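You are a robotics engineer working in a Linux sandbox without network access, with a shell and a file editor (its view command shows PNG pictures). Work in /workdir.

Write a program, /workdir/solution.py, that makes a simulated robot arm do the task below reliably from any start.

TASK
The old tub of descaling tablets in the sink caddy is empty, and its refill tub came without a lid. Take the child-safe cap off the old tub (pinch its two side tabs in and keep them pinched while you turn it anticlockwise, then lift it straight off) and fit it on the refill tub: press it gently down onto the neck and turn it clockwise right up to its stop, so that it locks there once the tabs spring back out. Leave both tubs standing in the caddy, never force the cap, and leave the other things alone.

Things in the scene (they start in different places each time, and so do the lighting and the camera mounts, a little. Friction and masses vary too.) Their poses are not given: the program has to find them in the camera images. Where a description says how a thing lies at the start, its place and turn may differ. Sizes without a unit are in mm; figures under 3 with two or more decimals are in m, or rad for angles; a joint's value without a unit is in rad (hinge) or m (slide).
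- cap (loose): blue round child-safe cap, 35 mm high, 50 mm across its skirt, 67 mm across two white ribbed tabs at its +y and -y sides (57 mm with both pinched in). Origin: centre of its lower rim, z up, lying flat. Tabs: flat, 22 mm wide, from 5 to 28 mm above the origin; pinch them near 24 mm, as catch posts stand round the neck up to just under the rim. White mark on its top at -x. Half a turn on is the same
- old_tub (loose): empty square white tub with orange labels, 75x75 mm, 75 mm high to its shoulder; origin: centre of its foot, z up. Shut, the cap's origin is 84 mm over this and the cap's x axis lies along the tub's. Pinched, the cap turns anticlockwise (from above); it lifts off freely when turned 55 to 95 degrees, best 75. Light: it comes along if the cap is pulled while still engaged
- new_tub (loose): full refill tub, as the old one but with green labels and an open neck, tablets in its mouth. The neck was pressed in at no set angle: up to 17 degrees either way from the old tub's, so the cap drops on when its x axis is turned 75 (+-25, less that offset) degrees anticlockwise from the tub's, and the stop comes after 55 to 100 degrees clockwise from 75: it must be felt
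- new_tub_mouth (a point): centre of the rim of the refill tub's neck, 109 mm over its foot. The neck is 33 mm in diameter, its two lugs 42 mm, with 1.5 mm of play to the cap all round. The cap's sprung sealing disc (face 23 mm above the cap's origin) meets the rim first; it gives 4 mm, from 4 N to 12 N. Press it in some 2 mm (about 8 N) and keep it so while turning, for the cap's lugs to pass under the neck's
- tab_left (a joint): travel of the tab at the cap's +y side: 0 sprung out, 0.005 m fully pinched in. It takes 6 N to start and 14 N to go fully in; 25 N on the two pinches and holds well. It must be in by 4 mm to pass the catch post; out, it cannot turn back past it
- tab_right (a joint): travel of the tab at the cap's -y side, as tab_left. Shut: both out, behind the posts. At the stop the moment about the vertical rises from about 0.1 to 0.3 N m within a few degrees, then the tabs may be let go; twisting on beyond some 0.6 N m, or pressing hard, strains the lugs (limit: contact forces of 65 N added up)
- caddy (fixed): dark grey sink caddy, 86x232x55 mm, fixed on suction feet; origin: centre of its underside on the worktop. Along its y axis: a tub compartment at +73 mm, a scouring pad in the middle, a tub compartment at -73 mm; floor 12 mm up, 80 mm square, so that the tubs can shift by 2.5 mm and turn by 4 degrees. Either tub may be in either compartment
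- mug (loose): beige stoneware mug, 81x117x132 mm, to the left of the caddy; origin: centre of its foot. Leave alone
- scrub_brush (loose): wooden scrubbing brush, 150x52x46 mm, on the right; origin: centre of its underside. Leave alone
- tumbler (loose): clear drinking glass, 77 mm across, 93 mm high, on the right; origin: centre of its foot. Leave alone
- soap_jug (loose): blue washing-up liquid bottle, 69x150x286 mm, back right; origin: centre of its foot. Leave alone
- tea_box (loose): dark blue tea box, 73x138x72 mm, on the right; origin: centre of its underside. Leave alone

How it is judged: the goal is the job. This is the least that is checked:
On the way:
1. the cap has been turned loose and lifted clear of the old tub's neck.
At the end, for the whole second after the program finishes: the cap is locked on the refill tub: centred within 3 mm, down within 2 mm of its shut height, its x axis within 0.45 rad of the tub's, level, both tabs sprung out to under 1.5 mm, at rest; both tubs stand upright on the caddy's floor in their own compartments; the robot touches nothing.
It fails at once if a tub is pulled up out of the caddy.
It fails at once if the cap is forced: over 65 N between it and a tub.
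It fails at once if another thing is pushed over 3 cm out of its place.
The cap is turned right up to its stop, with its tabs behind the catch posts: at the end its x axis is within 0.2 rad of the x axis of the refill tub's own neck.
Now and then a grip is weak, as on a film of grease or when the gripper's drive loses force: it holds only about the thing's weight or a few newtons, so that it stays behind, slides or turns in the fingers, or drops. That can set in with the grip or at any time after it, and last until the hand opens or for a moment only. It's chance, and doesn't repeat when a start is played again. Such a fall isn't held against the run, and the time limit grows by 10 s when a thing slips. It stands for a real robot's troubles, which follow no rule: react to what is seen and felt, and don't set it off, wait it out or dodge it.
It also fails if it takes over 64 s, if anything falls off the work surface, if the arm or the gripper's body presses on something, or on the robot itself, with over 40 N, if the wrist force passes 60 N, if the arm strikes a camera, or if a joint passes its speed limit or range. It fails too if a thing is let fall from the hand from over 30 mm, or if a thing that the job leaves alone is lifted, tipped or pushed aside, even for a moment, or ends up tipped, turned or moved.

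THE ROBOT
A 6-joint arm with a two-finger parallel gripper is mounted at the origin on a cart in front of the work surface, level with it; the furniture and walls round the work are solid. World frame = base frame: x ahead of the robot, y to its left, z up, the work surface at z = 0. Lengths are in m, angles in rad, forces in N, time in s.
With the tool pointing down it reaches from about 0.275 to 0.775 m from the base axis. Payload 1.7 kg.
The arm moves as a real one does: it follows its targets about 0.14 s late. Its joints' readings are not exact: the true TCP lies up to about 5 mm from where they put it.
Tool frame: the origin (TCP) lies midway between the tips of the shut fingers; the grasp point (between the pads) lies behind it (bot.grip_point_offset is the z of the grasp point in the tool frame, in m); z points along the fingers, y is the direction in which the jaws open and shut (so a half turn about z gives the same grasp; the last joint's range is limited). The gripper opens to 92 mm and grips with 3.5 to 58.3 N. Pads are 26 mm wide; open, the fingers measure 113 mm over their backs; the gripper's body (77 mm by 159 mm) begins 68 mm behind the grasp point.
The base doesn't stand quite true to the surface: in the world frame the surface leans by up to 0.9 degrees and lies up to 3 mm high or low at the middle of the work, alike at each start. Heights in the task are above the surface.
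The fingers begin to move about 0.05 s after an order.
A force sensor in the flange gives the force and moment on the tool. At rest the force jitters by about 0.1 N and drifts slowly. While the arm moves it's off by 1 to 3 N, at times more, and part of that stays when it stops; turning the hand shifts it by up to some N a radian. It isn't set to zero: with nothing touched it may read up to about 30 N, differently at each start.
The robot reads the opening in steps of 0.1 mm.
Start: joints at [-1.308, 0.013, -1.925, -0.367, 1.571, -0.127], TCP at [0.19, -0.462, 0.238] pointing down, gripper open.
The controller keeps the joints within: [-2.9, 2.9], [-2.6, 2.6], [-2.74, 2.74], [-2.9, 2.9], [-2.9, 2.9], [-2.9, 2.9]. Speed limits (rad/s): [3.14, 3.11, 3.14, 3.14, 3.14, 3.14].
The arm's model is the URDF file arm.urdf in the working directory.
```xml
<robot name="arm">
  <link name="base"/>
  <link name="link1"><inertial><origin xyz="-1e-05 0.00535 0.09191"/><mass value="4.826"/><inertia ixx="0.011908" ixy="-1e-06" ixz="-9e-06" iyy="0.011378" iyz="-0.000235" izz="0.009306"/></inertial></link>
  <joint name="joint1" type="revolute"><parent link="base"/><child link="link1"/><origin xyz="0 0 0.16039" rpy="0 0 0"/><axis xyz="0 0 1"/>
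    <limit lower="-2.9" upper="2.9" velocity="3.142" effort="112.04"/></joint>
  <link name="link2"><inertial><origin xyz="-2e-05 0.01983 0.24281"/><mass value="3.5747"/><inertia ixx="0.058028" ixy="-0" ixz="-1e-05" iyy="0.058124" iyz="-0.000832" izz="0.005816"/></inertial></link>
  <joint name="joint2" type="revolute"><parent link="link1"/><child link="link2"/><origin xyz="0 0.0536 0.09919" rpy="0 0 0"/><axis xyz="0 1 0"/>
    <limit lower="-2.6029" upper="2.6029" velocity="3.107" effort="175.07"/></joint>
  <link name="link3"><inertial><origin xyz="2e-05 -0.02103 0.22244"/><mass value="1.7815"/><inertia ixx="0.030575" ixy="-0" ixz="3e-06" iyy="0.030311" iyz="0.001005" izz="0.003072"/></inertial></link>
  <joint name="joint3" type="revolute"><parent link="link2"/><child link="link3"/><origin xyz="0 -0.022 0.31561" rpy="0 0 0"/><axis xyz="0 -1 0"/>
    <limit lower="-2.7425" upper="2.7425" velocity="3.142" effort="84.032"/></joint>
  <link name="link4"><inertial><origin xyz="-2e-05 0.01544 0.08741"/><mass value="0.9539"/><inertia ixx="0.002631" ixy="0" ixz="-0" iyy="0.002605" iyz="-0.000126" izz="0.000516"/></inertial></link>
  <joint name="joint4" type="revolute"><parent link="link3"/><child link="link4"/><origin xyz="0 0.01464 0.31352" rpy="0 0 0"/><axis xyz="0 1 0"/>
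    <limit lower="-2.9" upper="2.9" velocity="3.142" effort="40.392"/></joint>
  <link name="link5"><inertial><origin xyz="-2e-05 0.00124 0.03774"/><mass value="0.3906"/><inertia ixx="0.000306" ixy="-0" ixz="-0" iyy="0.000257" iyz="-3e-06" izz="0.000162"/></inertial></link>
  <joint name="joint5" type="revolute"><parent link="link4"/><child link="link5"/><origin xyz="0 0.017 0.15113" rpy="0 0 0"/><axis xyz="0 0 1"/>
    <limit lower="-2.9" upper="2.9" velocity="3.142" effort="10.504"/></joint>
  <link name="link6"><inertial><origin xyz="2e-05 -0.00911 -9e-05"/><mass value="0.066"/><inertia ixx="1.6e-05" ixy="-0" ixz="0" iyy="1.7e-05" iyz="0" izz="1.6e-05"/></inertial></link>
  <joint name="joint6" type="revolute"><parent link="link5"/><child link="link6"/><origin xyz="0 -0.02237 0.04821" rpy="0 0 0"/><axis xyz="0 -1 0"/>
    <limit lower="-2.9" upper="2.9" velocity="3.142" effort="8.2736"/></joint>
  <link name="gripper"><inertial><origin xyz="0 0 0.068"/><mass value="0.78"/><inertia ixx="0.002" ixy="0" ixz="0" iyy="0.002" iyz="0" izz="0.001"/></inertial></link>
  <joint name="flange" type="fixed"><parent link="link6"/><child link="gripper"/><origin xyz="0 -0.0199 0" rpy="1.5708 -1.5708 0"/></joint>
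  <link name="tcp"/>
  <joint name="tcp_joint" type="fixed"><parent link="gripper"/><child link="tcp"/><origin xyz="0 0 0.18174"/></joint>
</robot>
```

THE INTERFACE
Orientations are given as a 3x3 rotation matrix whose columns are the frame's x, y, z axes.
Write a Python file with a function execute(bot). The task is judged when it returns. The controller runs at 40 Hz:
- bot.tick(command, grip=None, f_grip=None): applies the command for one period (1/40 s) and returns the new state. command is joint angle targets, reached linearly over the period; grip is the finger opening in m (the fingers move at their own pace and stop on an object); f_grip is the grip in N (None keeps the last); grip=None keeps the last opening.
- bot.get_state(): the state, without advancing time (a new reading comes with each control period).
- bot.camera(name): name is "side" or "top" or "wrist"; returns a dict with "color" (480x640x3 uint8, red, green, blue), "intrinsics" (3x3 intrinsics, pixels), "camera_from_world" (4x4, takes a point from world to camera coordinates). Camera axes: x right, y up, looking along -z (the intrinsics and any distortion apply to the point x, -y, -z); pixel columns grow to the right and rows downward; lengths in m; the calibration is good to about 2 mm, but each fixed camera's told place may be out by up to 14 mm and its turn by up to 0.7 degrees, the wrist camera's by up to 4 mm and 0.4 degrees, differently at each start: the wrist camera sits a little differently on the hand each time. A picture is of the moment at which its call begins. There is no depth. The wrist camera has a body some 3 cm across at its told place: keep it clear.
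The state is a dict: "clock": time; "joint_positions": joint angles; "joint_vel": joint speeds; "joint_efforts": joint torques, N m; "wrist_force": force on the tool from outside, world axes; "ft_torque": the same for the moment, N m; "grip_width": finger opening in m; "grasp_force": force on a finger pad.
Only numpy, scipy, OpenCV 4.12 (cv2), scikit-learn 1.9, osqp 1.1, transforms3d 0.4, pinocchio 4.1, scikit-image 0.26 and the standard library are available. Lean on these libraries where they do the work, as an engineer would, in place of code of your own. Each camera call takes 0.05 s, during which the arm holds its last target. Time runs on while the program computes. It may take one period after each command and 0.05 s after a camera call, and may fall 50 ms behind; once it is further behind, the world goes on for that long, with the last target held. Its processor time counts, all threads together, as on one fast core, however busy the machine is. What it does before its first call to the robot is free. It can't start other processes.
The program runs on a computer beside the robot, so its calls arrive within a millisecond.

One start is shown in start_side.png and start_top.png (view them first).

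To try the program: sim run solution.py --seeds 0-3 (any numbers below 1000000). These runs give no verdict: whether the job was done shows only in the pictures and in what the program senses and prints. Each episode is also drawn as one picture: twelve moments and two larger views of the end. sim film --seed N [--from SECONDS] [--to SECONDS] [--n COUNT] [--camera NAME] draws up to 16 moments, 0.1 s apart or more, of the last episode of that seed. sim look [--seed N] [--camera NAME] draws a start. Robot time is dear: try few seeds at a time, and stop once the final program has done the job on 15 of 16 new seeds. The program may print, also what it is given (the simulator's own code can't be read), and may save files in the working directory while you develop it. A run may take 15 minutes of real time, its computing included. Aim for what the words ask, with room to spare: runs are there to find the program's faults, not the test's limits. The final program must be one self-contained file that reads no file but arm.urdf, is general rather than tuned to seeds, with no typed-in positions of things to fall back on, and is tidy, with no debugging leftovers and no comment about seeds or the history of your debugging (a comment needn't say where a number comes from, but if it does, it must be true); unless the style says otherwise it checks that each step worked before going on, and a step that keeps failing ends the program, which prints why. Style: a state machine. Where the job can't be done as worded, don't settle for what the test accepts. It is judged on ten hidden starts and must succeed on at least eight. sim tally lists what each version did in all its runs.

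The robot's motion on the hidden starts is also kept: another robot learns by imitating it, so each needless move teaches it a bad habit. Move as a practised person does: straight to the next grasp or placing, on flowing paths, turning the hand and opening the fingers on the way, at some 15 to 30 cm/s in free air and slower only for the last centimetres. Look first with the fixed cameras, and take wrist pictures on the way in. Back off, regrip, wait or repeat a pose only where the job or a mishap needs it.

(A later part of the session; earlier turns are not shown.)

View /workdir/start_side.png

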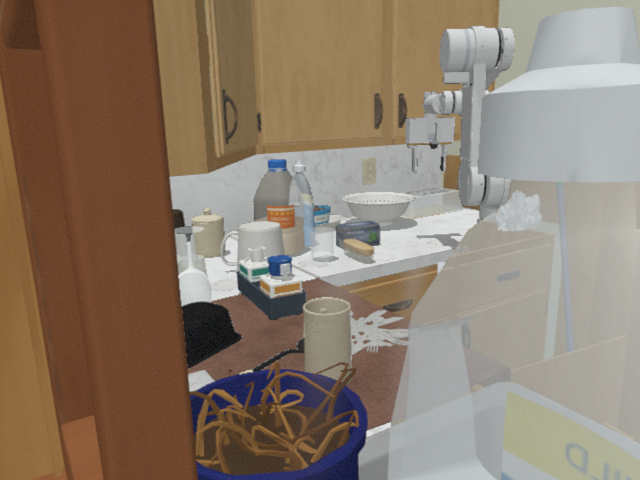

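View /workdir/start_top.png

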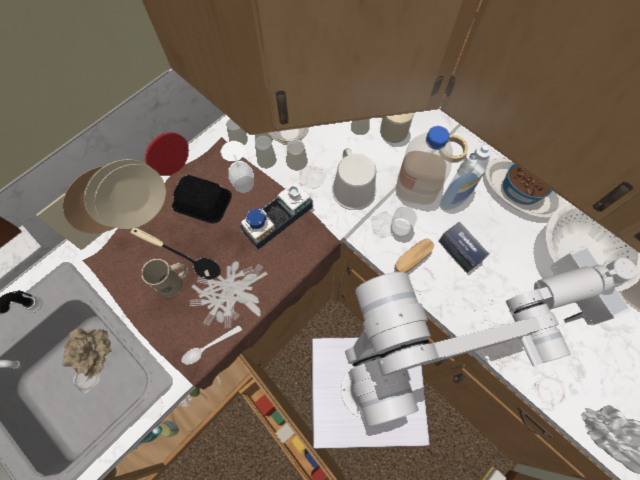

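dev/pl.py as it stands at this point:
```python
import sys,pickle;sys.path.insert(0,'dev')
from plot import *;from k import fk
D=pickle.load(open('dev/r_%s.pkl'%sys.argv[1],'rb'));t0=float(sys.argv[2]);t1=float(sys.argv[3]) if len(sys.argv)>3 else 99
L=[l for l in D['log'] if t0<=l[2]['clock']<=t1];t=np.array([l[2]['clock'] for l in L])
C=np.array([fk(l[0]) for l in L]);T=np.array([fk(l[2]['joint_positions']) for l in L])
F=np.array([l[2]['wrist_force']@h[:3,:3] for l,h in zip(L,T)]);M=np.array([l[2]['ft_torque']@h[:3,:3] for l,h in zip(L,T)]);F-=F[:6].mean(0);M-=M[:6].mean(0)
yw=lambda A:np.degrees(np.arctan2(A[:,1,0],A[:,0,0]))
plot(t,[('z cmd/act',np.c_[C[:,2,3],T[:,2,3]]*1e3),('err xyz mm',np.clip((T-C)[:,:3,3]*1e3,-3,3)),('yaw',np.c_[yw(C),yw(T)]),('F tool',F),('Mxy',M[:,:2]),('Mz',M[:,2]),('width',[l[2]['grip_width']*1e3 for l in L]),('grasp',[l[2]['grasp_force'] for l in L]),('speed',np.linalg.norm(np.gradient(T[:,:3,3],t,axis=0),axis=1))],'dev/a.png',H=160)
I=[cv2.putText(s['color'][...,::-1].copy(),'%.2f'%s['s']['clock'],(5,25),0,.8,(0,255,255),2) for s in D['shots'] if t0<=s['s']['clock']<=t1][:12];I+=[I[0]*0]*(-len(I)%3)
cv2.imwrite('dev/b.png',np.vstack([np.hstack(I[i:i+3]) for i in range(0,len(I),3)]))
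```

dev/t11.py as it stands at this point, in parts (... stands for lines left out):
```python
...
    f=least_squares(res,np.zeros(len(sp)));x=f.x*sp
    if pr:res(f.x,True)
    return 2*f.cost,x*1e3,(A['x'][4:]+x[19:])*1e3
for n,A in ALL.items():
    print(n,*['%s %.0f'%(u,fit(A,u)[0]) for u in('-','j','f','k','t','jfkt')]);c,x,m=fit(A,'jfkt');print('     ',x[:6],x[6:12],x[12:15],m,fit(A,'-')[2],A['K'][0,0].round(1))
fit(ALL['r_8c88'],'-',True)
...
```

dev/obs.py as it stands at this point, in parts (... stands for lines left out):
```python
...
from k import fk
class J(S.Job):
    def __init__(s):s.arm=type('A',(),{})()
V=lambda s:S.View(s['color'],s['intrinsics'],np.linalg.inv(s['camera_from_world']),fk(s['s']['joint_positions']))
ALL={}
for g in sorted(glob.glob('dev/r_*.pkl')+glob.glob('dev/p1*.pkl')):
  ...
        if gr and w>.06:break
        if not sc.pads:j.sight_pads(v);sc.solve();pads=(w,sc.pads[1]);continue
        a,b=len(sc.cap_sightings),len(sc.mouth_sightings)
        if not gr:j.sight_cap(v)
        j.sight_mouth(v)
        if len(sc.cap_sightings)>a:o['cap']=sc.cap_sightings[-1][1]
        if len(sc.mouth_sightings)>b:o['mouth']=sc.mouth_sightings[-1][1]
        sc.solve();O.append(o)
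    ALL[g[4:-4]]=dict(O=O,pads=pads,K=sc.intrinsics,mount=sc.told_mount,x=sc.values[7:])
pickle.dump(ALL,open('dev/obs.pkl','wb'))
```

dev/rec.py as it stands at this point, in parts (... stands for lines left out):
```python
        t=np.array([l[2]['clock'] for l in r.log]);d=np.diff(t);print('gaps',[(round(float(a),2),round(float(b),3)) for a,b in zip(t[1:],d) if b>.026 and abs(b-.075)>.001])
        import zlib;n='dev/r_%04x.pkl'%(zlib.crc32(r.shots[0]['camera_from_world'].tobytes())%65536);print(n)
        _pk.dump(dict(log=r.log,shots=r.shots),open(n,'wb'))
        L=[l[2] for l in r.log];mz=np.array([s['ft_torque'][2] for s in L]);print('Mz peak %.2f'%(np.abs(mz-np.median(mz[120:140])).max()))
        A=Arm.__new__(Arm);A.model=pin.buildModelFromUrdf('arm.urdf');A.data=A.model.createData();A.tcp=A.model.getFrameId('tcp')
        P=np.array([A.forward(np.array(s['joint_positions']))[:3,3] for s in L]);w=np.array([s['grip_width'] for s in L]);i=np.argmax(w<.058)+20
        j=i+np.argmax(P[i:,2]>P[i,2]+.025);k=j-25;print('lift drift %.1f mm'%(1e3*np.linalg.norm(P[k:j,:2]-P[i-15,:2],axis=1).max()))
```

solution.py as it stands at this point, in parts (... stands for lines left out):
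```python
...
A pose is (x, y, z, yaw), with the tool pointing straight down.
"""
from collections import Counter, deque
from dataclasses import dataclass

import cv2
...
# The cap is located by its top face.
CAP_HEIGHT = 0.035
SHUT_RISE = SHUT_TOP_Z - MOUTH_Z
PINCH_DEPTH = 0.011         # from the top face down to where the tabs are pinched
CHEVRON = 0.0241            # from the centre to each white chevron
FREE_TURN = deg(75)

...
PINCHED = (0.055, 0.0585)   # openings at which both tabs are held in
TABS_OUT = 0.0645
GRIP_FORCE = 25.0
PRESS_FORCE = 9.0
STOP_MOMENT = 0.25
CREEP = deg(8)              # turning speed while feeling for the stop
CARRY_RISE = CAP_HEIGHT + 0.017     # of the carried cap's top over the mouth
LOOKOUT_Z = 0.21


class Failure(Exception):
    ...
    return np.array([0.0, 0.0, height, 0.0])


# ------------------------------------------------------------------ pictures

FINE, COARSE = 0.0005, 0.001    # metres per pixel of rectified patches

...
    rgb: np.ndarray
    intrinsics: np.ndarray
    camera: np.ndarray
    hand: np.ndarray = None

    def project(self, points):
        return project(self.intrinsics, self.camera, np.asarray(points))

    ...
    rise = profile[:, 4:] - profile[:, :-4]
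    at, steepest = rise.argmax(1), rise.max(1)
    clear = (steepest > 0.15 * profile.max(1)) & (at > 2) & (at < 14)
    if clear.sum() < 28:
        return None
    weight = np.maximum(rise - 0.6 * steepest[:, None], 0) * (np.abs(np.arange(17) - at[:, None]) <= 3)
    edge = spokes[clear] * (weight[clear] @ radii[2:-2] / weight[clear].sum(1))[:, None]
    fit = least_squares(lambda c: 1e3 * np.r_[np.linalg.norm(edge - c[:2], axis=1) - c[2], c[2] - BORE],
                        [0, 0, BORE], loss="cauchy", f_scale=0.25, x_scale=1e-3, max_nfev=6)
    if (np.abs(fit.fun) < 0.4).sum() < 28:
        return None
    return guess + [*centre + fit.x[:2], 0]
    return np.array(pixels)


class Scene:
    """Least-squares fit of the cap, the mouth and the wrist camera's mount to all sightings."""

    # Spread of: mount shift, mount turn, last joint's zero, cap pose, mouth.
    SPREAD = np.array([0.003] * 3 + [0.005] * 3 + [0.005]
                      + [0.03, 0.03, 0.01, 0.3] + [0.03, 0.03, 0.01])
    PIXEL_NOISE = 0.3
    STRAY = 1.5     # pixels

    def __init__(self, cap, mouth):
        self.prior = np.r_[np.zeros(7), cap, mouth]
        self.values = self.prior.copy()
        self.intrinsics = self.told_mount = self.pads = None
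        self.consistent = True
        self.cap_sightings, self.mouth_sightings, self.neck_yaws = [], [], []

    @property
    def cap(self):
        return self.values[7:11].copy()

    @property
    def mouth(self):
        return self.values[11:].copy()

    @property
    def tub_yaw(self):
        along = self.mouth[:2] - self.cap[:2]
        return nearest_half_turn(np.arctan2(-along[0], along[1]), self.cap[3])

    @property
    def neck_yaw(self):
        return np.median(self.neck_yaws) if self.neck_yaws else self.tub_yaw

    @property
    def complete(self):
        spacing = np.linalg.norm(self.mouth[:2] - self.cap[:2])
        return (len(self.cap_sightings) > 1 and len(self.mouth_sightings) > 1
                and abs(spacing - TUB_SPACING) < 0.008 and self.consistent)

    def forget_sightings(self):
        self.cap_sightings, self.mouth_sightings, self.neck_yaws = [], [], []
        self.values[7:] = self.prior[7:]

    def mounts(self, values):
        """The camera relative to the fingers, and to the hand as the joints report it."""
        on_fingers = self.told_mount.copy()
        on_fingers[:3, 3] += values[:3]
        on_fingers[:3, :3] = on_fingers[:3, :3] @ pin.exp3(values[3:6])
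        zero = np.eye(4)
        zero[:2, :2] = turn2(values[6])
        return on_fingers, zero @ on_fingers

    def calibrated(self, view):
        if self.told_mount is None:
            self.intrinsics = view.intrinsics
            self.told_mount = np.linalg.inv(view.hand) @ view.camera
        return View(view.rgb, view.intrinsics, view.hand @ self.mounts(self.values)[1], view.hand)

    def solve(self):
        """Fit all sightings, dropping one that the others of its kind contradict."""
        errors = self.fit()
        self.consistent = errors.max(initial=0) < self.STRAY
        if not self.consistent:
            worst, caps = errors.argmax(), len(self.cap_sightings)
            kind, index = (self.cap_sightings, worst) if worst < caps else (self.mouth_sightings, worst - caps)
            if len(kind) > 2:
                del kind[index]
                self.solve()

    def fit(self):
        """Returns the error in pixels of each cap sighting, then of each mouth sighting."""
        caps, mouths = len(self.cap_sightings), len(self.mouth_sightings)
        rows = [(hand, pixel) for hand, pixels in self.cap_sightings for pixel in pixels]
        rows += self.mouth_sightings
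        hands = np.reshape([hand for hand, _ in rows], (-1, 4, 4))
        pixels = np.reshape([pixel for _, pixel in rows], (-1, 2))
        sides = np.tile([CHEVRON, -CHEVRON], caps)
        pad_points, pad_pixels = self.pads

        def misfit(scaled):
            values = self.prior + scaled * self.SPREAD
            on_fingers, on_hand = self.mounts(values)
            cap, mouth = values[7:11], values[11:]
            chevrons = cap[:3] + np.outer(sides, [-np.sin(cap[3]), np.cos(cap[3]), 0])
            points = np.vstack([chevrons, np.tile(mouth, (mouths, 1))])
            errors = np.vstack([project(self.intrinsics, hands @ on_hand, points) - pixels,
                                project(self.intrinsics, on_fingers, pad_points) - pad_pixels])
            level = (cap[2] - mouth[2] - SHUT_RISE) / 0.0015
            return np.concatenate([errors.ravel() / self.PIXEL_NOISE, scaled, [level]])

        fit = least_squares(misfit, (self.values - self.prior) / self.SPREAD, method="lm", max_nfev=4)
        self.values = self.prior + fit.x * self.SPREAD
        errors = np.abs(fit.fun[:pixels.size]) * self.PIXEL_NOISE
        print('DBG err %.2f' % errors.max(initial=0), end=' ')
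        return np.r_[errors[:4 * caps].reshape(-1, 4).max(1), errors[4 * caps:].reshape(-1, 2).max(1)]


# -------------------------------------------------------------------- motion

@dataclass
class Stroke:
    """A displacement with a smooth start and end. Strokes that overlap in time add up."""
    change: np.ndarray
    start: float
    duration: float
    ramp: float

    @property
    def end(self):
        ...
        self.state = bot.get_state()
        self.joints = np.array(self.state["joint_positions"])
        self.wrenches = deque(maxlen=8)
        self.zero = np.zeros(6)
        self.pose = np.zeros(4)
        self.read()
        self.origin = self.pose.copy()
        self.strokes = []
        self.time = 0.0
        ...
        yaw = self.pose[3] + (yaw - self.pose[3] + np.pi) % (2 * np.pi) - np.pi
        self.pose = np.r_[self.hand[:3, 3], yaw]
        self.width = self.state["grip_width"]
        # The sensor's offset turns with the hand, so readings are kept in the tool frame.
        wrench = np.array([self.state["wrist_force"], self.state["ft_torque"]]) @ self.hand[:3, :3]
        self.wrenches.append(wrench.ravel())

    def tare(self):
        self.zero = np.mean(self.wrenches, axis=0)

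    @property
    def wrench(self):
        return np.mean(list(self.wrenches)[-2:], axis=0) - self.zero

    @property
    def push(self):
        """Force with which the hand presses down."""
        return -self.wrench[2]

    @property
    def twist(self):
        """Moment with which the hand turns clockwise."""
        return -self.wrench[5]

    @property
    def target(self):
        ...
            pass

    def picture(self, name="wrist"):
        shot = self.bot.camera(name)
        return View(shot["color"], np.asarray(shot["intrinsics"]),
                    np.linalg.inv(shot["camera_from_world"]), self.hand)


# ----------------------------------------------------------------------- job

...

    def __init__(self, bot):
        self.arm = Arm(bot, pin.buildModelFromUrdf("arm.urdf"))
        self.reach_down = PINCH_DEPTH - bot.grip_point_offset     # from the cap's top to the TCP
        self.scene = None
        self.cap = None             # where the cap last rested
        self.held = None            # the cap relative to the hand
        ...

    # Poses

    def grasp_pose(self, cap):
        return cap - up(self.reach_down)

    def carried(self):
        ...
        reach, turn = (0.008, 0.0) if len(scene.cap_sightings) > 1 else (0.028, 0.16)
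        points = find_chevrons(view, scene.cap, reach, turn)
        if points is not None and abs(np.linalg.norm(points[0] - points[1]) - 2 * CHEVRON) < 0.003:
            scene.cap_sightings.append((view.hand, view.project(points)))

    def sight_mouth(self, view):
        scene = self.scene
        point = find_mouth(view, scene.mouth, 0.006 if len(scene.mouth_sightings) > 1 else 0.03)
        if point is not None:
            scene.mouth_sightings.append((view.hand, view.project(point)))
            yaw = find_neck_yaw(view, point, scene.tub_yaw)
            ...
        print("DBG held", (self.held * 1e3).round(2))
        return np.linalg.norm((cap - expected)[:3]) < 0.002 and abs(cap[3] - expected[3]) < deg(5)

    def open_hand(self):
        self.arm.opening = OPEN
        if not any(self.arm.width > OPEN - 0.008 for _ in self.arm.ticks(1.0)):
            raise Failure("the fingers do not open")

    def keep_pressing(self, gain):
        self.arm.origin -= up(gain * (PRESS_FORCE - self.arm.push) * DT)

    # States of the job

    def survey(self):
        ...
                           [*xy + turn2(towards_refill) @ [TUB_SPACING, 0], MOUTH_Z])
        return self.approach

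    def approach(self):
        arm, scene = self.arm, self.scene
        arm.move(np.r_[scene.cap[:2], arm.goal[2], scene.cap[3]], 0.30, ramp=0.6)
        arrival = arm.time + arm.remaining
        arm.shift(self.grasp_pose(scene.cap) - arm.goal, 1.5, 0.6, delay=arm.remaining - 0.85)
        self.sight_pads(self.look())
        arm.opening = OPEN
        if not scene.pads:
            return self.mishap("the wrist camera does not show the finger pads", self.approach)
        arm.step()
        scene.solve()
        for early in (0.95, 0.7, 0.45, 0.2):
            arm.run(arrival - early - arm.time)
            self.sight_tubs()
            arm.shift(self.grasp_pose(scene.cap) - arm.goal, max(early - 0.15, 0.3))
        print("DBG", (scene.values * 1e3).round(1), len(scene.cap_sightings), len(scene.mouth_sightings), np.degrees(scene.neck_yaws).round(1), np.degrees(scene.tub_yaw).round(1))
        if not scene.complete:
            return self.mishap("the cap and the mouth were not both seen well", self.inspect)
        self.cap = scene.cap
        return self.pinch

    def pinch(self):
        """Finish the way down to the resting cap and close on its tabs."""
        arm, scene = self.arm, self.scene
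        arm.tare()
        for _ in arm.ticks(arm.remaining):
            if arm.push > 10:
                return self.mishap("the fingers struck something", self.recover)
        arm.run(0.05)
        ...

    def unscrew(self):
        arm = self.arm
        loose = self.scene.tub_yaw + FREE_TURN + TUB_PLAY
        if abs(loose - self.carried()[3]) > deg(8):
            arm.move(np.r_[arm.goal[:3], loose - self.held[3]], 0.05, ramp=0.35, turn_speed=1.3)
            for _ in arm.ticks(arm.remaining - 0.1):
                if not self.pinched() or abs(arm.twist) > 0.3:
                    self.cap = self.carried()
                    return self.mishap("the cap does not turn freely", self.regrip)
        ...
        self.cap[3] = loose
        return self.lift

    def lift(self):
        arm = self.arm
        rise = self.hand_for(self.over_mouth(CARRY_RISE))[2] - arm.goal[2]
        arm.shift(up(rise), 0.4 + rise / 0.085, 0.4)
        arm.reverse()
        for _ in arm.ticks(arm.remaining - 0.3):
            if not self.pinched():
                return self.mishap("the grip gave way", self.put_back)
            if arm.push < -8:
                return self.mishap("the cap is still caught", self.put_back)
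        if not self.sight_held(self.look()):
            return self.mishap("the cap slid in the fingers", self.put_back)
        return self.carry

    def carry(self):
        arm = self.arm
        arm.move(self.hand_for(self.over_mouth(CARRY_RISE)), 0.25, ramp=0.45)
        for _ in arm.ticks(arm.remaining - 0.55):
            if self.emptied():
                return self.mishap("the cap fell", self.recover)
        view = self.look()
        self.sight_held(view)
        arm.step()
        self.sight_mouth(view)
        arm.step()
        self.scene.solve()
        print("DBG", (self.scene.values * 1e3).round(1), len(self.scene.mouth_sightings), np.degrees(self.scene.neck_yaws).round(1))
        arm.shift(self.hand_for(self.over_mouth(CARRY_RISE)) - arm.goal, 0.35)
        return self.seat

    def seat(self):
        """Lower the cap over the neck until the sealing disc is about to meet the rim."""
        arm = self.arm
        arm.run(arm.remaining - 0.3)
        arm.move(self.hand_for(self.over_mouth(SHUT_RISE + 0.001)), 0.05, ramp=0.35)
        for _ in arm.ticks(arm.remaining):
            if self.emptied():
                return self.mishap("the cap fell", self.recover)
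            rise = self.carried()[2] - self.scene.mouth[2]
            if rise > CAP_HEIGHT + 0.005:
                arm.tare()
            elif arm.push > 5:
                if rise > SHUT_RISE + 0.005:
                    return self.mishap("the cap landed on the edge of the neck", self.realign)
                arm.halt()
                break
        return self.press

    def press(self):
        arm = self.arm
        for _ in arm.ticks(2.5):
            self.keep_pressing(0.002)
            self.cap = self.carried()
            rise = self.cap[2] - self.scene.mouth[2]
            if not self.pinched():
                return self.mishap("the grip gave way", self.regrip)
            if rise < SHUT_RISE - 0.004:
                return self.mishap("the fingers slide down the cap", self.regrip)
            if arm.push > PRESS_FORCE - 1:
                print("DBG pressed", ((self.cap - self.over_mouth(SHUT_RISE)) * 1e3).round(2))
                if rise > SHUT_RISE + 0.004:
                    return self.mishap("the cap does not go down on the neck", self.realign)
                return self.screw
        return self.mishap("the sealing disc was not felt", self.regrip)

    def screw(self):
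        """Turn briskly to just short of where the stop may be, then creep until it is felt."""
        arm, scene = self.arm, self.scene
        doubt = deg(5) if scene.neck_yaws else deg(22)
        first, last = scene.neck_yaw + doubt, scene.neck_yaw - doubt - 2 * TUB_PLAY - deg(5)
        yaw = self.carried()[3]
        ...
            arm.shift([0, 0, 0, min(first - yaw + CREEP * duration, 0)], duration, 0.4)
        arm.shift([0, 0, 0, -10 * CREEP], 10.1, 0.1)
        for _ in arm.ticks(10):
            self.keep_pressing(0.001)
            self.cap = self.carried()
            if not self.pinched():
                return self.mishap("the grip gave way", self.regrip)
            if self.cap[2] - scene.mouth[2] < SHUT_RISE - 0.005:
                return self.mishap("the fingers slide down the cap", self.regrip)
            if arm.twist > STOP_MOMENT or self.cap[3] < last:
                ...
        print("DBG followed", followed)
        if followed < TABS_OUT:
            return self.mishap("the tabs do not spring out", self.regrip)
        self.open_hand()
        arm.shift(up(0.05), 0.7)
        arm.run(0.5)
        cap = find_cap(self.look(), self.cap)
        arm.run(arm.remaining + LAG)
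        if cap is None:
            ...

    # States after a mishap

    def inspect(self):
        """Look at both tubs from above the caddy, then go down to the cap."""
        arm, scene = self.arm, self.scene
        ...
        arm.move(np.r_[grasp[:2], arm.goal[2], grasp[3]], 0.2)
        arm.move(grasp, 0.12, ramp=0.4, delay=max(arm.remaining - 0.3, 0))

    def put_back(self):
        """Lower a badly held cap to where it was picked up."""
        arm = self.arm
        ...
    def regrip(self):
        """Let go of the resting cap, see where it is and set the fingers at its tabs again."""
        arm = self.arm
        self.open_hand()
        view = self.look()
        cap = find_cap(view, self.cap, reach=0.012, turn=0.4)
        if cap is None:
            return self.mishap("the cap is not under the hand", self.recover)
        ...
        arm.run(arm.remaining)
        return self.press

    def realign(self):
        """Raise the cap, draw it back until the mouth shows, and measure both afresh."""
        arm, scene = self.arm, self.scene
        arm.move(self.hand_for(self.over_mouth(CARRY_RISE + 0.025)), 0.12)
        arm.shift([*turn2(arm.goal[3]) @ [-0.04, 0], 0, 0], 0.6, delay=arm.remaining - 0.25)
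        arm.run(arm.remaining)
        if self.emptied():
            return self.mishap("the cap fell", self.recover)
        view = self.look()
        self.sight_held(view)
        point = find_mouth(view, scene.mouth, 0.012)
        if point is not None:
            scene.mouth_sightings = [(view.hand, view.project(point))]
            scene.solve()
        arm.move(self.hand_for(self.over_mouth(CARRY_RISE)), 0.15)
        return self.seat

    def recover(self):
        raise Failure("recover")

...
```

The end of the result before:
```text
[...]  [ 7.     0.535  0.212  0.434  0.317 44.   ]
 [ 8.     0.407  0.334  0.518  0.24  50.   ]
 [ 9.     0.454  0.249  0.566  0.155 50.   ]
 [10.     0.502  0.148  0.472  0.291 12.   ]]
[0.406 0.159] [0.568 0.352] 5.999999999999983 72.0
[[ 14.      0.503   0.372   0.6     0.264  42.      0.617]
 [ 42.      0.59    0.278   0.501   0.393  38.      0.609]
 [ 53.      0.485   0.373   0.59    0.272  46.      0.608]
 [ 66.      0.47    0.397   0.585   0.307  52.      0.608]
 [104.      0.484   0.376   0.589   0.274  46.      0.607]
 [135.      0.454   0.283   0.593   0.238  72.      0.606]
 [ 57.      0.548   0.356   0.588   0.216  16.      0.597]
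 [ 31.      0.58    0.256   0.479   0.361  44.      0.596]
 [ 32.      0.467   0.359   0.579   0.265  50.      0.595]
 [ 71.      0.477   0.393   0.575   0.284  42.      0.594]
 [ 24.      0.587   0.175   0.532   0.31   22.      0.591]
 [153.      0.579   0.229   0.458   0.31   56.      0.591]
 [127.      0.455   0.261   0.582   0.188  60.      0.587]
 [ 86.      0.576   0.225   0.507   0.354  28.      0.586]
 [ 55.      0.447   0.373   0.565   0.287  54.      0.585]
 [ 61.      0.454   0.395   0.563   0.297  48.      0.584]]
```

```bash
cd /workdir; (cat solution.py; cat <<'E'
def execute(bot):
    np.set_printoptions(suppress=True,precision=4)
    a=Arm(bot,pin.buildModelFromUrdf('arm.urdf'));a.opening=.02
    def go(*p,v=.3):a.move(np.r_[p[:3],deg(p[3])],v,ramp=.4);a.run(a.remaining+.2)
    def probe(name,d,v=.015):
        a.run(.2);a.tare();d=np.r_[d,0];a.shift(d,np.linalg.norm(d)/v,.1)
        for _ in a.ticks(a.remaining):
            if np.linalg.norm(a.wrench[:3])>6:print(name,'HIT',a.pose,a.hand[:3,:3]@a.wrench[:3],a.hand[:3,:3]@a.wrench[3:]);a.halt();a.shift(-d/np.linalg.norm(d)*.01,.4);a.run(.45);return
        print(name,'free',a.pose)
    go(.52,.22,.17,100);go(.55,.24,.125,110,v=.1);go(.595,.24,.125,110,v=.05)
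    probe('body up',[0,0,.06])
    go(.595,.24,.115,110,v=.1);go(.595,.24,.115,10,v=.1)
    probe('cam up',[0,0,.07])
    go(.595,.24,.12,10,v=.1);go(.55,.24,.125,10,v=.1);go(.51,.21,.235,0,v=.15)
    probe('cam fwd',[.08,0,0],.02)
    go(.52,.29,.19,90,v=.15)
    probe('body fwd',[.07,0,0],.02)
E
) > dev/probe2.py; sim run dev/probe2.py --seeds 5
(cat solution.py; cat <<'E'
def execute(bot):
    j=Job(bot);a=j.arm;j.survey();sc=j.scene;c,m=sc.cap,np.r_[sc.mouth,sc.cap[3]];mid=(c+m)/2;j.look()
    def go(p,b,z,dy=0):
        a.move(np.r_[p[:2]-turn2(p[3])@[b,0],z,p[3]+dy],.3,ramp=.4);a.run(max(a.remaining-.55,0));j.look();a.run(.2);j.look();a.run(a.remaining+.3);j.look()
    go(mid,.06,.2);go(m,.07,.16);go(c,.03,.16);go(mid,.03,.16,.9);go(mid,.08,.18,-.3)
E
cat dev/rec.py | head -22) > dev/probe3.py; cp dev/r_8c88.pkl dev/r_8c88a.pkl; sim run dev/probe3.py --seeds 9
```

```text
seed 5: stopped at 23.05 s: the arm or the gripper's body pressed on something with over 40 N (arm wrist2 on corner_cabinet_c6) (23.05 s)
  peaks (forces smoothed over 0.04 s; joint_speed as a share of its limit): {'wrist_N': 9.86, 'joint_speed': 0.47}
  printed:
    body up HIT [0.5938 0.2397 0.1368 1.9199] [ 1.4715  0.8453 -6.3018] [-0.1651  0.2813 -0.0201]
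    cam up free [0.595  0.2401 0.184  0.1747]
seed 5 drawn, picture: /workdir/pics/film_17_5.png
1 run
seed 9: ran (9.9 s)
  peaks (forces smoothed over 0.04 s; joint_speed as a share of its limit): {'wrist_N': 1.21, 'joint_speed': 0.56}
  printed:
    gaps []
    dev/r_8c88.pkl
    Mz peak 0.15
seed 9 drawn, picture: /workdir/pics/film_18_9.png
1 run
```

```bash
cd /workdir; sed -i "s/if not gr:j.sight_cap(v)/if not gr:j.sight_cap(v)/" dev/obs.py; python dev/obs.py; cat > dev/t13.py <<'E'
exec(open('dev/t11.py').read().split('for n,A in')[0])
A=ALL['r_8c88'];A['O']=[o for o in A['O']]
print(len(A['O']),*['%s %.0f'%(u,fit(A,u)[0]) for u in('-','j','f','k','t','jt','ft','jfkt')])
for u in('-','t','jt','jfkt'):c,x,m=fit(A,u);print(u,x[:6],x[6:12],x[12:15],m)
fit(A,'t',True)
for o in A['O']:print(round(o['t'],2),o['qd'])
B=dict(A,O=[o for o in A['O'] if abs(o['qd']).max()<.03]);print('static',len(B['O']),*['%s %.0f'%(u,fit(B,u)[0]) for u in('-','j','f','k')]);print(fit(B,'-',True))
E
python dev/t13.py; python dev/pl.py 8c88 1
```

```text
15 - 2176 j 2019 f 2161 k 2170 t 176 jt 172 ft 175 jfkt 170
- [ 1.06 -1.12  0.56 -2.42  6.4   1.41] [ 0.    0.    0.   -0.   -0.   -2.73] [ 0. -0.  0.] [568.47 157.24 121.98]
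t [ 0.52 -1.36  0.65  0.19  5.61  1.14] [ 0.    0.    0.    0.   -0.   -4.54] [-0.   0.  -4.2] [568.52 157.14 121.3 ]
jt [ 0.61 -1.37  0.67 -0.45  5.54  1.17] [-0.1   0.42 -2.59 -2.25  0.18 -5.  ] [-0.    0.   -4.24] [567.88 157.07 120.49]
jfkt [ 0.51 -1.39  1.25 -1.02  5.45  1.2 ] [-0.1   0.04 -3.15 -2.47 -0.08 -5.  ] [-4.57 -0.1  -4.23] [567.8  157.03 120.92]
    2.3 [array([-0.33, -0.62,  0.66,  0.18])]
    2.58 [array([-0.11, -0.32,  0.22, -0.15]), array([-1.01,  0.66])]
    3.15 [array([ 0.13,  0.04,  0.02, -0.15]), array([ 0.09, -0.08])]
    3.48 [array([ 0.15,  0.06,  0.03, -0.08]), array([-0.  , -0.16])]
    3.75 [array([-0.11,  0.11,  0.06, -0.06]), array([0.18, 0.07])]
    4.33 [array([ 0.24,  0.28,  0.09, -0.01]), array([ 0.05, -0.03])]
    4.75 [array([-0.19,  0.07,  0.01,  0.06]), array([-0.02,  0.13])]
    5.03 [array([-0.44, -0.09,  0.02,  0.05]), array([ 0.55, -0.15])]
    5.6 [array([ 0.07,  0.22, -0.14,  0.  ]), array([ 0.05, -0.05])]
    6.12 [array([ 0.07,  0.15, -0.05,  0.02]), array([ 0.08, -0.1 ])]
    6.4 [array([ 0.02,  0.  , -0.14, -0.06])]
    6.97 [array([-0.05,  0.1 , -0.13, -0.21])]
    7.7 [array([ 0.07,  0.11, -0.06, -0.18]), array([-0.05, -0.07])]
    7.97 [array([ 0.01,  0.08, -0.05, -0.12]), array([ 0.08, -0.04])]
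    8.55 [array([-0.09,  0.03, -0.09, -0.01]), array([ 0.07, -0.03])]
2.3 [ 0.65  0.57  0.4  -0.16 -0.   -0.27]
2.58 [ 0.52  0.62  0.56 -0.06 -0.   -0.35]
3.15 [0.   0.01 0.01 0.   0.   0.  ]
3.48 [-0.07  0.13  0.04 -0.11 -0.   -0.11]
3.75 [-0.27  0.44  0.17 -0.24  0.   -0.25]
4.33 [-0.  0.  0. -0. -0.  0.]
4.75 [ 0.34 -0.24 -0.33 -0.07 -0.    0.33]
5.03 [ 0.52 -0.24 -0.29 -0.05 -0.    0.51]
5.6 [ 0. -0. -0.  0. -0.  0.]
6.12 [-0.18  0.15  0.19  0.03 -0.   -1.52]
6.4 [-0.18  0.17  0.22  0.05  0.   -1.6 ]
6.97 [-0.01  0.01  0.01  0.01  0.   -0.01]
7.7 [-0.08 -0.2  -0.15  0.05  0.    1.42]
7.97 [-0.08 -0.2  -0.14  0.06 -0.    1.35]
8.55 [-0.   -0.01 -0.01  0.    0.    0.01]
static 5 - 9 j 8 f 9 k 9
    3.15 [array([ 0.07, -0.02,  0.03, -0.05]), array([0.01, 0.02])]
    4.33 [array([ 0.03,  0.1 ,  0.04, -0.01]), array([-0.01, -0.01])]
    5.6 [array([ 0.13,  0.1 , -0.04,  0.04]), array([-0.  , -0.02])]
    6.97 [array([ 0.09,  0.06, -0.14, -0.11])]
    8.55 [array([-0.21, -0.12, -0.06, -0.02]), array([0.01, 0.  ])]
(np.float64(9.106643024662166), array([ 0.33, -1.48,  0.68,  1.15,  4.78,  1.35,  0.  , -0.  , -0.  ,  0.  , -0.  , -4.28,  0.  ,  0.  , -0.  , -0.5 , -0.02, -0.73, -1.15, -0.03,  0.15, -0.62]), array([568.54, 157.11, 121.3 ]))
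```

```bash
cd /workdir; cp solution.py dev/v2.py; python - <<'E'
s=open('solution.py').read()
def rep(a,b):
    global s
    assert s.count(a)==1,(s.count(a),a);s=s.replace(a,b)
def between(a,b,new):
    global s
    i=s.index(a);j=s.index(b,i);s=s[:i]+new+s[j:]
rep("PINCH_DEPTH = 0.011         # from the top face down to where the tabs are pinched\n","")
rep("CARRY_RISE = CAP_HEIGHT + 0.017     # of the carried cap's top over the mouth\nLOOKOUT_Z = 0.21\n",'''PINCH_DEPTH = 0.011         # from the cap's top down to the grasp point
CLEARANCE = 0.015           # of the carried cap over the necks
LOOKOUT_Z = 0.20
AIRBORNE_Z = 0.125          # with the TCP above this, nothing twists the hand

# The wall cabinet overhangs the back of the worktop. Within the hand's radius of
# its front the TCP stays low: the cap is pinched deeper and carried closer.
CABINET_NORMAL = np.array([0.990, 0.144])
CABINET_FRONT = 0.678       # along the normal
HAND_RADIUS = 0.098         # body and wrist camera, with a margin
HEADROOM = 0.012            # highest TCP under the cabinet, over the mouth
LOW_PINCH_DEPTH = 0.017
''')
rep('''# ------------------------------------------------------------------ pictures
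''','''def overhang(point):
    """How far the hand reaches in under the wall cabinet when the TCP is at `point`."""
    return max(point[:2] @ CABINET_NORMAL + HAND_RADIUS - CABINET_FRONT, 0.0)


def clear_of_cabinet(pose):
    return pose - [*overhang(pose) * CABINET_NORMAL, 0, 0]


# ------------------------------------------------------------------ pictures
''')
rep("    hand: np.ndarray = None\n","    hand: np.ndarray\n    hand_rate: np.ndarray       # time derivative of `hand`\n")
rep("if clear.sum() < 28:","if clear.sum() < 22:");rep("(np.abs(fit.fun) < 0.4).sum() < 28","(np.abs(fit.fun) < 0.4).sum() < 22")
between("class Scene:","# -------------------------------------------------------------------- motion",'''class Scene:
    """Least-squares fit of the cap, the mouth and the wrist camera's mount to all sightings.

    A sighting is a view and the pixels at which it shows the chevrons or the mouth.
    """

    # Mount shift, mount turn, last joint's zero, lag of a blurred picture; cap pose; mouth.
    SPREAD = np.array([0.003] * 3 + [0.005] * 3 + [0.005, 0.002]
                      + [0.03, 0.03, 0.01, 0.3] + [0.03, 0.03, 0.01])
    CAP, MOUTH = slice(8, 12), slice(12, 15)
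    STRAY = 4.0     # standard deviations

    def __init__(self, cap, mouth):
        self.prior = np.r_[np.zeros(7), 0.002, cap, mouth]
        self.values = self.prior.copy()
        self.intrinsics = self.told_mount = self.pads = None
        self.cap_sightings, self.mouth_sightings, self.neck_yaws = [], [], []
        self.consistent = True

    @property
    def cap(self):
        return self.values[self.CAP].copy()

    @property
    def mouth(self):
        return self.values[self.MOUTH].copy()

    @property
    def tub_yaw(self):
        along = self.mouth[:2] - self.cap[:2]
        return nearest_half_turn(np.arctan2(-along[0], along[1]), self.cap[3])

    @property
    def neck_yaw(self):
        return np.median(self.neck_yaws) if self.neck_yaws else self.tub_yaw

    @property
    def complete(self):
        spacing = np.linalg.norm(self.mouth[:2] - self.cap[:2])
        return (len(self.cap_sightings) > 1 and len(self.mouth_sightings) > 1
                and abs(spacing - TUB_SPACING) < 0.008 and self.consistent)

    def forget_sightings(self):
        self.cap_sightings, self.mouth_sightings, self.neck_yaws = [], [], []
        self.values = self.prior.copy()
        self.solve()

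    def shift_mouth(self, offset):
        self.values[self.MOUTH] += offset

    def cameras(self, values, hand, hand_rate):
        """The camera relative to the fingers, and in the world."""
        mount = self.told_mount.copy()
        mount[:3, 3] += values[:3]
        mount[:3, :3] = mount[:3, :3] @ pin.exp3(values[3:6])
        zero = np.eye(4)
        zero[:2, :2] = turn2(values[6])
        return mount, (hand - values[7] * hand_rate) @ (zero @ mount)

    def calibrated(self, view):
        if self.told_mount is None:
            self.intrinsics = view.intrinsics
            self.told_mount = np.linalg.inv(view.hand) @ view.camera
        return replace(view, camera=self.cameras(self.values, view.hand, view.hand_rate)[1])

    def solve(self):
        """Fit all sightings, dropping one that the others of its kind contradict."""
        errors = self.fit()
        self.consistent = errors.max(initial=0) < self.STRAY
        if not self.consistent:
            worst, caps = errors.argmax(), len(self.cap_sightings)
            kind, index = (self.cap_sightings, worst) if worst < caps else (self.mouth_sightings, worst - caps)
            if len(kind) > 2:
                del kind[index]
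                self.solve()

    def fit(self):
        """Returns the scaled error of each cap sighting, then of each mouth sighting."""
        caps, mouths = len(self.cap_sightings), len(self.mouth_sightings)
        rows = [(view, pixel) for view, pixels in self.cap_sightings for pixel in pixels]
        rows += self.mouth_sightings
        hands = np.reshape([view.hand for view, _ in rows], (-1, 4, 4))
        rates = np.reshape([view.hand_rate for view, _ in rows], (-1, 4, 4))
        pixels = np.reshape([pixel for _, pixel in rows], (-1, 2))
        noise = 0.2 + 1.5 * np.linalg.norm(rates[:, :3, 3], axis=1, keepdims=True)
        sides = np.tile([CHEVRON, -CHEVRON], caps)
        pad_points, pad_pixels = self.pads

        def misfit(scaled):
            values = self.prior + scaled * self.SPREAD
            mount, cameras = self.cameras(values, hands, rates)
            cap, mouth = values[self.CAP], values[self.MOUTH]
            chevrons = cap[:3] + np.outer(sides, [-np.sin(cap[3]), np.cos(cap[3]), 0])
            points = np.vstack([chevrons, np.tile(mouth, (mouths, 1))])
            errors = np.vstack([(project(self.intrinsics, cameras, points) - pixels) / noise,
                                (project(self.intrinsics, mount, pad_points) - pad_pixels) / 0.3])
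            level = (cap[2] - mouth[2] - SHUT_RISE) / 0.001
            return np.concatenate([errors.ravel(), scaled, [level]])

        fit = least_squares(misfit, (self.values - self.prior) / self.SPREAD, method="lm", max_nfev=4)
        self.values = self.prior + fit.x * self.SPREAD
        errors = np.abs(fit.fun[:pixels.size])
        print('DBG err %.2f' % errors.max(initial=0), end=' ')
        return np.r_[errors[:4 * caps].reshape(-1, 4).max(1), errors[4 * caps:].reshape(-1, 2).max(1)]


''')
rep("import dataclass","import dataclass, replace")
s=s.replace("(view.hand, view.project(point","(view, view.project(point")
# arm
rep("        self.zero = np.zeros(6)\n","        self.zero = np.zeros(6)\n        self.free_moments = []\n        self.moment_offset = np.zeros(3)\n")
rep('''        # The sensor's offset turns with the hand, so readings are kept in the tool frame.
        wrench = np.array([self.state["wrist_force"], self.state["ft_torque"]]) @ self.hand[:3, :3]
        self.wrenches.append(wrench.ravel())
''','''        self.wrenches.append(np.r_[self.state["wrist_force"], self.state["ft_torque"]])
        if self.pose[2] > AIRBORNE_Z:
            self.free_moments.append((1, np.cos(yaw), np.sin(yaw), self.wrenches[-1][5]))
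''')
rep("        return -self.wrench[2]\n","        return self.wrench[2]\n")
rep('''        return -self.wrench[5]
''','''        offset = self.moment_offset @ (1, np.cos(self.pose[3]), np.sin(self.pose[3]))
        return self.wrenches[-1][5] - offset
''')
rep('''    @property
    def wrench(self)''','''    def calibrate_twist(self):
        """The moment's offset is a sinusoid of the hand's yaw: fit it to the readings in free air."""
        samples = np.array(self.free_moments)
        self.moment_offset = np.linalg.lstsq(samples[:, :3], samples[:, 3], rcond=None)[0]

    @property
    def wrench(self)''')
rep('''        shot = self.bot.camera(name)
        return View(shot["color"], np.asarray(shot["intrinsics"]),
                    np.linalg.inv(shot["camera_from_world"]), self.hand)
''','''        shot = self.bot.camera(name)
        soon = self.forward(self.state["joint_positions"] + 1e-3 * np.asarray(self.state["joint_vel"]))
        return View(shot["color"], np.asarray(shot["intrinsics"]),
                    np.linalg.inv(shot["camera_from_world"]), self.hand, (soon - self.hand) / 1e-3)
''')
# job
rep("        self.reach_down = PINCH_DEPTH - bot.grip_point_offset     # from the cap's top to the TCP\n","        self.grip_point_offset = bot.grip_point_offset\n")
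rep('''    def grasp_pose(self, cap):
''','''    @property
    def cramped(self):
        return overhang(self.scene.cap) > 0 or overhang(self.scene.mouth) > 0

    @property
    def reach_down(self):
        """From the top of the pinched cap down to the TCP."""
        return (LOW_PINCH_DEPTH if self.cramped else PINCH_DEPTH) - self.grip_point_offset

    @property
    def ceiling(self):
        return self.scene.mouth[2] + HEADROOM if self.cramped else np.inf

    def standoff(self, cap):
        """The grasp pose, drawn back along the pads until the hand is out from under the cabinet."""
        back = turn2(cap[3]) @ [-1.0, 0.0]
        distance = overhang(cap) / max(-back @ CABINET_NORMAL, 0.4)
        return self.grasp_pose(cap) + [*distance * back, 0, 0]

    def hover_pose(self):
        """The hand with the cap just clear above the refill's neck."""
        pose = self.hand_for(self.over_mouth(CAP_HEIGHT + CLEARANCE))
        return np.minimum(pose, [np.inf, np.inf, self.ceiling, np.inf])

    def grasp_pose(self, cap):
''')
between("    def keep_pressing","    # States of the job","")
between("    def approach(self)","    def pinch(self)",'''    def approach(self):
        """Fly in and down to the cap, correcting the path with wrist pictures on the way."""
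        arm, scene = self.arm, self.scene
        goal = self.standoff(scene.cap)
        arm.move(np.r_[goal[:2], arm.goal[2], goal[3]], 0.30, ramp=0.75)
        arrival = arm.time + arm.remaining
        arm.shift(goal - arm.goal, 1.6, 0.65, delay=arm.remaining - 0.9)
        self.sight_pads(self.look())
        arm.opening = OPEN
        if not scene.pads:
            return self.mishap("the wrist camera does not show the finger pads", self.approach)
        arm.step()
        scene.solve()
        for early in (1.0, 0.75, 0.5, 0.25, 0.0):
            arm.run(arrival - early - arm.time)
            self.sight_tubs()
            if early < 0.3 and not scene.cap_sightings:
                break
            arm.shift(self.standoff(scene.cap) - arm.goal, max(early - 0.15, 0.35))
        print("DBG", (scene.values * 1e3).round(1), len(scene.cap_sightings), len(scene.mouth_sightings), np.degrees(scene.neck_yaws).round(1), np.degrees(scene.tub_yaw).round(1), overhang(scene.cap), overhang(scene.mouth))
        if not scene.complete:
            return self.mishap("the cap and the mouth were not both seen well", self.inspect)
        self.cap = scene.cap
        self.glide_in()
        return self.pinch

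''')
rep('''    def open_hand(self):''','''    def glide_in(self):
        """The level end of the way to the cap, which matters only under the cabinet."""
        arm = self.arm
        arm.move(self.grasp_pose(self.cap), 0.12, ramp=0.4 if overhang(self.cap) else 0.1,
                 delay=max(arm.remaining - 0.6, 0))

    def open_hand(self):''')
rep('''        loose = self.scene.tub_yaw + FREE_TURN + TUB_PLAY
''','''        arm.calibrate_twist()
        loose = self.scene.tub_yaw + FREE_TURN + TUB_PLAY
''')
rep("abs(arm.twist) > 0.3:","arm.twist < -0.35:")
between("    def lift(self)","    def screw(self)",'''    def lift(self):
        arm = self.arm
        rise = self.hover_pose()[2] - arm.goal[2]
        arm.shift(up(rise), 0.4 + rise / 0.085, 0.4)
        arm.reverse()
        for _ in arm.ticks(arm.remaining - (0.15 if self.cramped else 0.3)):
            if not self.pinched():
                return self.mishap("the grip gave way", self.put_back)
            if arm.push < -8:
                return self.mishap("the cap is still caught", self.put_back)
        if not self.sight_held(self.look()):
            return self.mishap("the cap slid in the fingers", self.put_back)
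        return self.carry

    def carry(self):
        arm = self.arm
        arm.move(self.hover_pose(), 0.2 if self.cramped else 0.25, ramp=0.45)
        for _ in arm.ticks(arm.remaining - 0.55):
            if self.emptied():
                return self.mishap("the cap fell", self.recover)
        view = self.look()
        self.sight_held(view)
        arm.step()
        self.sight_mouth(view)
        arm.step()
        self.scene.solve()
        print("DBG", (self.scene.values * 1e3).round(1), len(self.scene.mouth_sightings), np.degrees(self.scene.neck_yaws).round(1))
        arm.shift(self.hover_pose() - arm.goal, 0.35)
        return self.seat

    def seat(self):
        """Lower the cap over the neck until the sealing disc meets the rim."""
        arm = self.arm
        gap = (arm.goal - self.hand_for(self.over_mouth(CAP_HEIGHT)))[2]
        arm.move(self.hand_for(self.over_mouth(SHUT_RISE + 0.001)), 0.045, ramp=0.35,
                 delay=max(arm.remaining - gap / 0.045, 0))
        for _ in arm.ticks(arm.remaining):
            if self.emptied():
                return self.mishap("the cap fell", self.recover)
            rise = self.carried()[2] - self.scene.mouth[2]
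            if rise > CAP_HEIGHT + 0.003:
                arm.tare()
            elif arm.push > 5:
                if rise > SHUT_RISE + 0.005:
                    return self.mishap("the cap landed on the edge of the neck", self.realign)
                arm.halt()
                break
        return self.press

    def press(self):
        arm = self.arm
        for _ in arm.ticks(2.5):
            arm.origin -= up(0.0025 * (PRESS_FORCE + 1 - arm.push) * DT)
            self.cap = self.carried()
            rise = self.cap[2] - self.scene.mouth[2]
            if not self.pinched():
                return self.mishap("the grip gave way", self.regrip)
            if rise < SHUT_RISE - 0.003:
                return self.mishap("the fingers slide down the cap", self.regrip)
            if arm.push > PRESS_FORCE - 1:
                print("DBG pressed", ((self.cap - self.over_mouth(SHUT_RISE)) * 1e3).round(2))
                if rise > SHUT_RISE + 0.004:
                    return self.mishap("the cap does not go down on the neck", self.realign)
                return self.screw
        return self.mishap("the sealing disc was not felt", self.regrip)

''')
rep("PRESS_FORCE = 9.0","PRESS_FORCE = 8.5");rep("STOP_MOMENT = 0.25","STOP_MOMENT = 0.27")
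rep("            self.keep_pressing(0.001)\n","            arm.origin -= up(0.001 * (PRESS_FORCE - arm.push) * DT)\n")
rep("SHUT_RISE - 0.005:","SHUT_RISE - 0.004:")
rep("        doubt = deg(5) if","        arm.calibrate_twist()\n        doubt = deg(4) if")
rep('''        arm.shift(up(0.05), 0.7)
''','''        arm.shift(up(min(0.04, self.ceiling - 0.004 - arm.goal[2])), 0.7)
''')
between("    def inspect(self)","    def put_back",'''    def go_to_lookout(self, point, yaw):
        """Rise and turn the wrist camera on `point`, without meeting the cabinet."""
        arm = self.arm
        if overhang(arm.goal) and arm.goal[2] < self.ceiling + 0.005:
            arm.move(np.r_[arm.goal[:2], self.ceiling, arm.goal[3]], 0.1)
            arm.move(clear_of_cabinet(arm.goal), 0.15, delay=max(arm.remaining - 0.15, 0))
        arm.move(np.r_[arm.goal[:2], LOOKOUT_Z, arm.goal[3]], 0.2, delay=max(arm.remaining - 0.15, 0))
        goal = clear_of_cabinet(np.r_[point[:2] - turn2(yaw) @ [0.04, 0], LOOKOUT_Z, yaw])
        arm.move(goal, 0.25, delay=max(arm.remaining - 0.35, 0))
        arm.run(arm.remaining + LAG)

    def descend_to_cap(self):
        arm = self.arm
        goal = self.standoff(self.cap)
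        arm.move(np.r_[goal[:2], arm.goal[2], goal[3]], 0.2)
        arm.move(goal, 0.14, ramp=0.45, delay=max(arm.remaining - 0.4, 0))
        self.glide_in()

    def inspect(self):
        """Look at both tubs from two places above the caddy, then go down to the cap."""
        scene = self.scene
        for point in (scene.mouth, scene.cap):
            self.go_to_lookout(point, scene.cap[3])
            self.sight_tubs()
        if not scene.complete:
            scene.forget_sightings()
            return self.mishap("the cap and the mouth are not both seen", self.inspect)
        self.cap = scene.cap
        self.descend_to_cap()
        return self.pinch

''')
rep('''        self.open_hand()
        view = self.look()
        cap = find_cap(view, self.cap, reach=0.012, turn=0.4)
''','''        self.open_hand()
        arm.run(0.25)       # a loose cap hops on its sealing disc
        cap = find_cap(self.look(), self.cap, reach=0.012, turn=0.4)
''')
between("    def realign(self)","    def recover(self)",'''    def realign(self):
        """Lift the cap off the edge of the neck and aim towards the side on which it touched."""
        arm = self.arm
        moment = arm.wrench[3:5]
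        side = np.array([-moment[1], moment[0], 0]) / np.linalg.norm(moment)
        print("DBG side", side, moment)
        self.scene.shift_mouth(0.0018 * side)
        arm.move(np.minimum(arm.goal + up(0.006), [np.inf, np.inf, self.ceiling, np.inf]), 0.05, ramp=0.2)
        arm.run(arm.remaining - 0.1)
        self.sight_held(self.look())
        goal = self.hover_pose()
        arm.move(np.r_[goal[:2], arm.goal[2], goal[3]], 0.05, ramp=0.15)
        return self.seat

''')
open('solution.py','w').write(s)
E
python - <<'E'
import re
s=open('/workdir/dev/obs.py').read()
s=s.replace("fk(s['s']['joint_positions']))","fk(s['s']['joint_positions']),(fk(s['s']['joint_positions']+1e-3*s['s']['joint_vel'])-fk(s['s']['joint_positions']))*1e3)").replace("sc.values[7:]","sc.values[8:]")
open('/workdir/dev/obs.py','w').write(s)
s=open('/workdir/dev/rec.py').read()
s=s[:s.index("        L=[l[2]")]+'''        L=[l[2] for l in r.log]
        A=Arm.__new__(Arm);A.model=pin.buildModelFromUrdf('arm.urdf');A.data=A.model.createData();A.tcp=A.model.getFrameId('tcp')
        T=np.array([A.forward(np.array(s['joint_positions'])) for s in L]);P=T[:,:3,3];y=np.arctan2(T[:,1,0],T[:,0,0]);B=np.c_[y*0+1,np.cos(y),np.sin(y)];mz=np.array([s['ft_torque'][2] for s in L]);k=P[:,2]>.125
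        e=mz-B@np.linalg.lstsq(B[k],mz[k],rcond=None)[0];print('Mz range %.2f %.2f'%(e.min(),e.max()))
        oh=np.array([overhang(p) for p in P]);print('highest TCP under cabinet',[round(float(P[oh>m,2].max(initial=0)),4) for m in (.001,.01)])
'''
open('/workdir/dev/rec.py','w').write(s)
E
python dev/obs.py; cat > dev/t14.py <<'E'
exec(open('dev/t11.py').read().split('for n,A in')[0])
rich=[n for n in ALL if n.startswith('p1') or n=='r_8c88' or any('mouth' in o and o['t']>5 for o in ALL[n]['O'])];print(rich)
for A in ALL.values():A['O']=[o for o in A['O'] if abs(o['qd']).max()<.7]
def tot(p):
    S.PAD_CORNER=tuple(np.array(p[:3])*1e-3);S.CHEVRON=p[3]*1e-3;return [fit(ALL[n],'t') for n in rich]
for p in([13,1.8,-51.5,24.1],[13.3,1.8,-51.5,24.1],[13.6,1.8,-51.5,24.1],[12.7,1.8,-51.5,24.1],[12.4,1.8,-51.5,24.1],[13,2,-51.5,24.1],[13,1.6,-51.5,24.1],[13,1.8,-51.5,24.2],[13,1.8,-51.5,24.0]):
    r=tot(p);print(p,'%.0f'%sum(x[0] for x in r),np.mean([x[1][[0,1,2,3,4,5,11,14]] for x in r],0))
E
python dev/t14.py
```

```text
['p1_120', 'p1_286', 'p1_312', 'r_02f4', 'r_12dc', 'r_4147', 'r_573f', 'r_677f', 'r_7b5c', 'r_8c88']
[13, 1.8, -51.5, 24.1] 269 [ 0.58 -0.57 -0.14  3.47  2.46  0.29 -2.72 -0.03]
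[13.3, 1.8, -51.5, 24.1] 272 [ 0.97 -0.54 -0.02  2.25  2.6   0.28 -2.91  0.02]
[13.6, 1.8, -51.5, 24.1] 338 [ 1.36 -0.52  0.1   1.02  2.73  0.27 -3.1   0.07]
[12.7, 1.8, -51.5, 24.1] 328 [ 0.19 -0.59 -0.26  4.68  2.32  0.31 -2.53 -0.09]
[12.4, 1.8, -51.5, 24.1] 451 [-0.21 -0.62 -0.38  5.9   2.18  0.32 -2.34 -0.14]
[13, 2, -51.5, 24.1] 270 [ 0.93 -0.56 -0.48  2.35  2.51  0.3  -2.86  0.03]
[13, 1.6, -51.5, 24.1] 319 [ 0.22 -0.57  0.21  4.58  2.41  0.28 -2.59 -0.1 ]
[13, 1.8, -51.5, 24.2] 328 [ 0.5  -0.65 -0.21  4.3   1.91  0.44 -2.97 -0.48]
[13, 1.8, -51.5, 24.0] 400 [ 0.65 -0.48 -0.07  2.64  3.01  0.14 -2.48  0.4 ]
```

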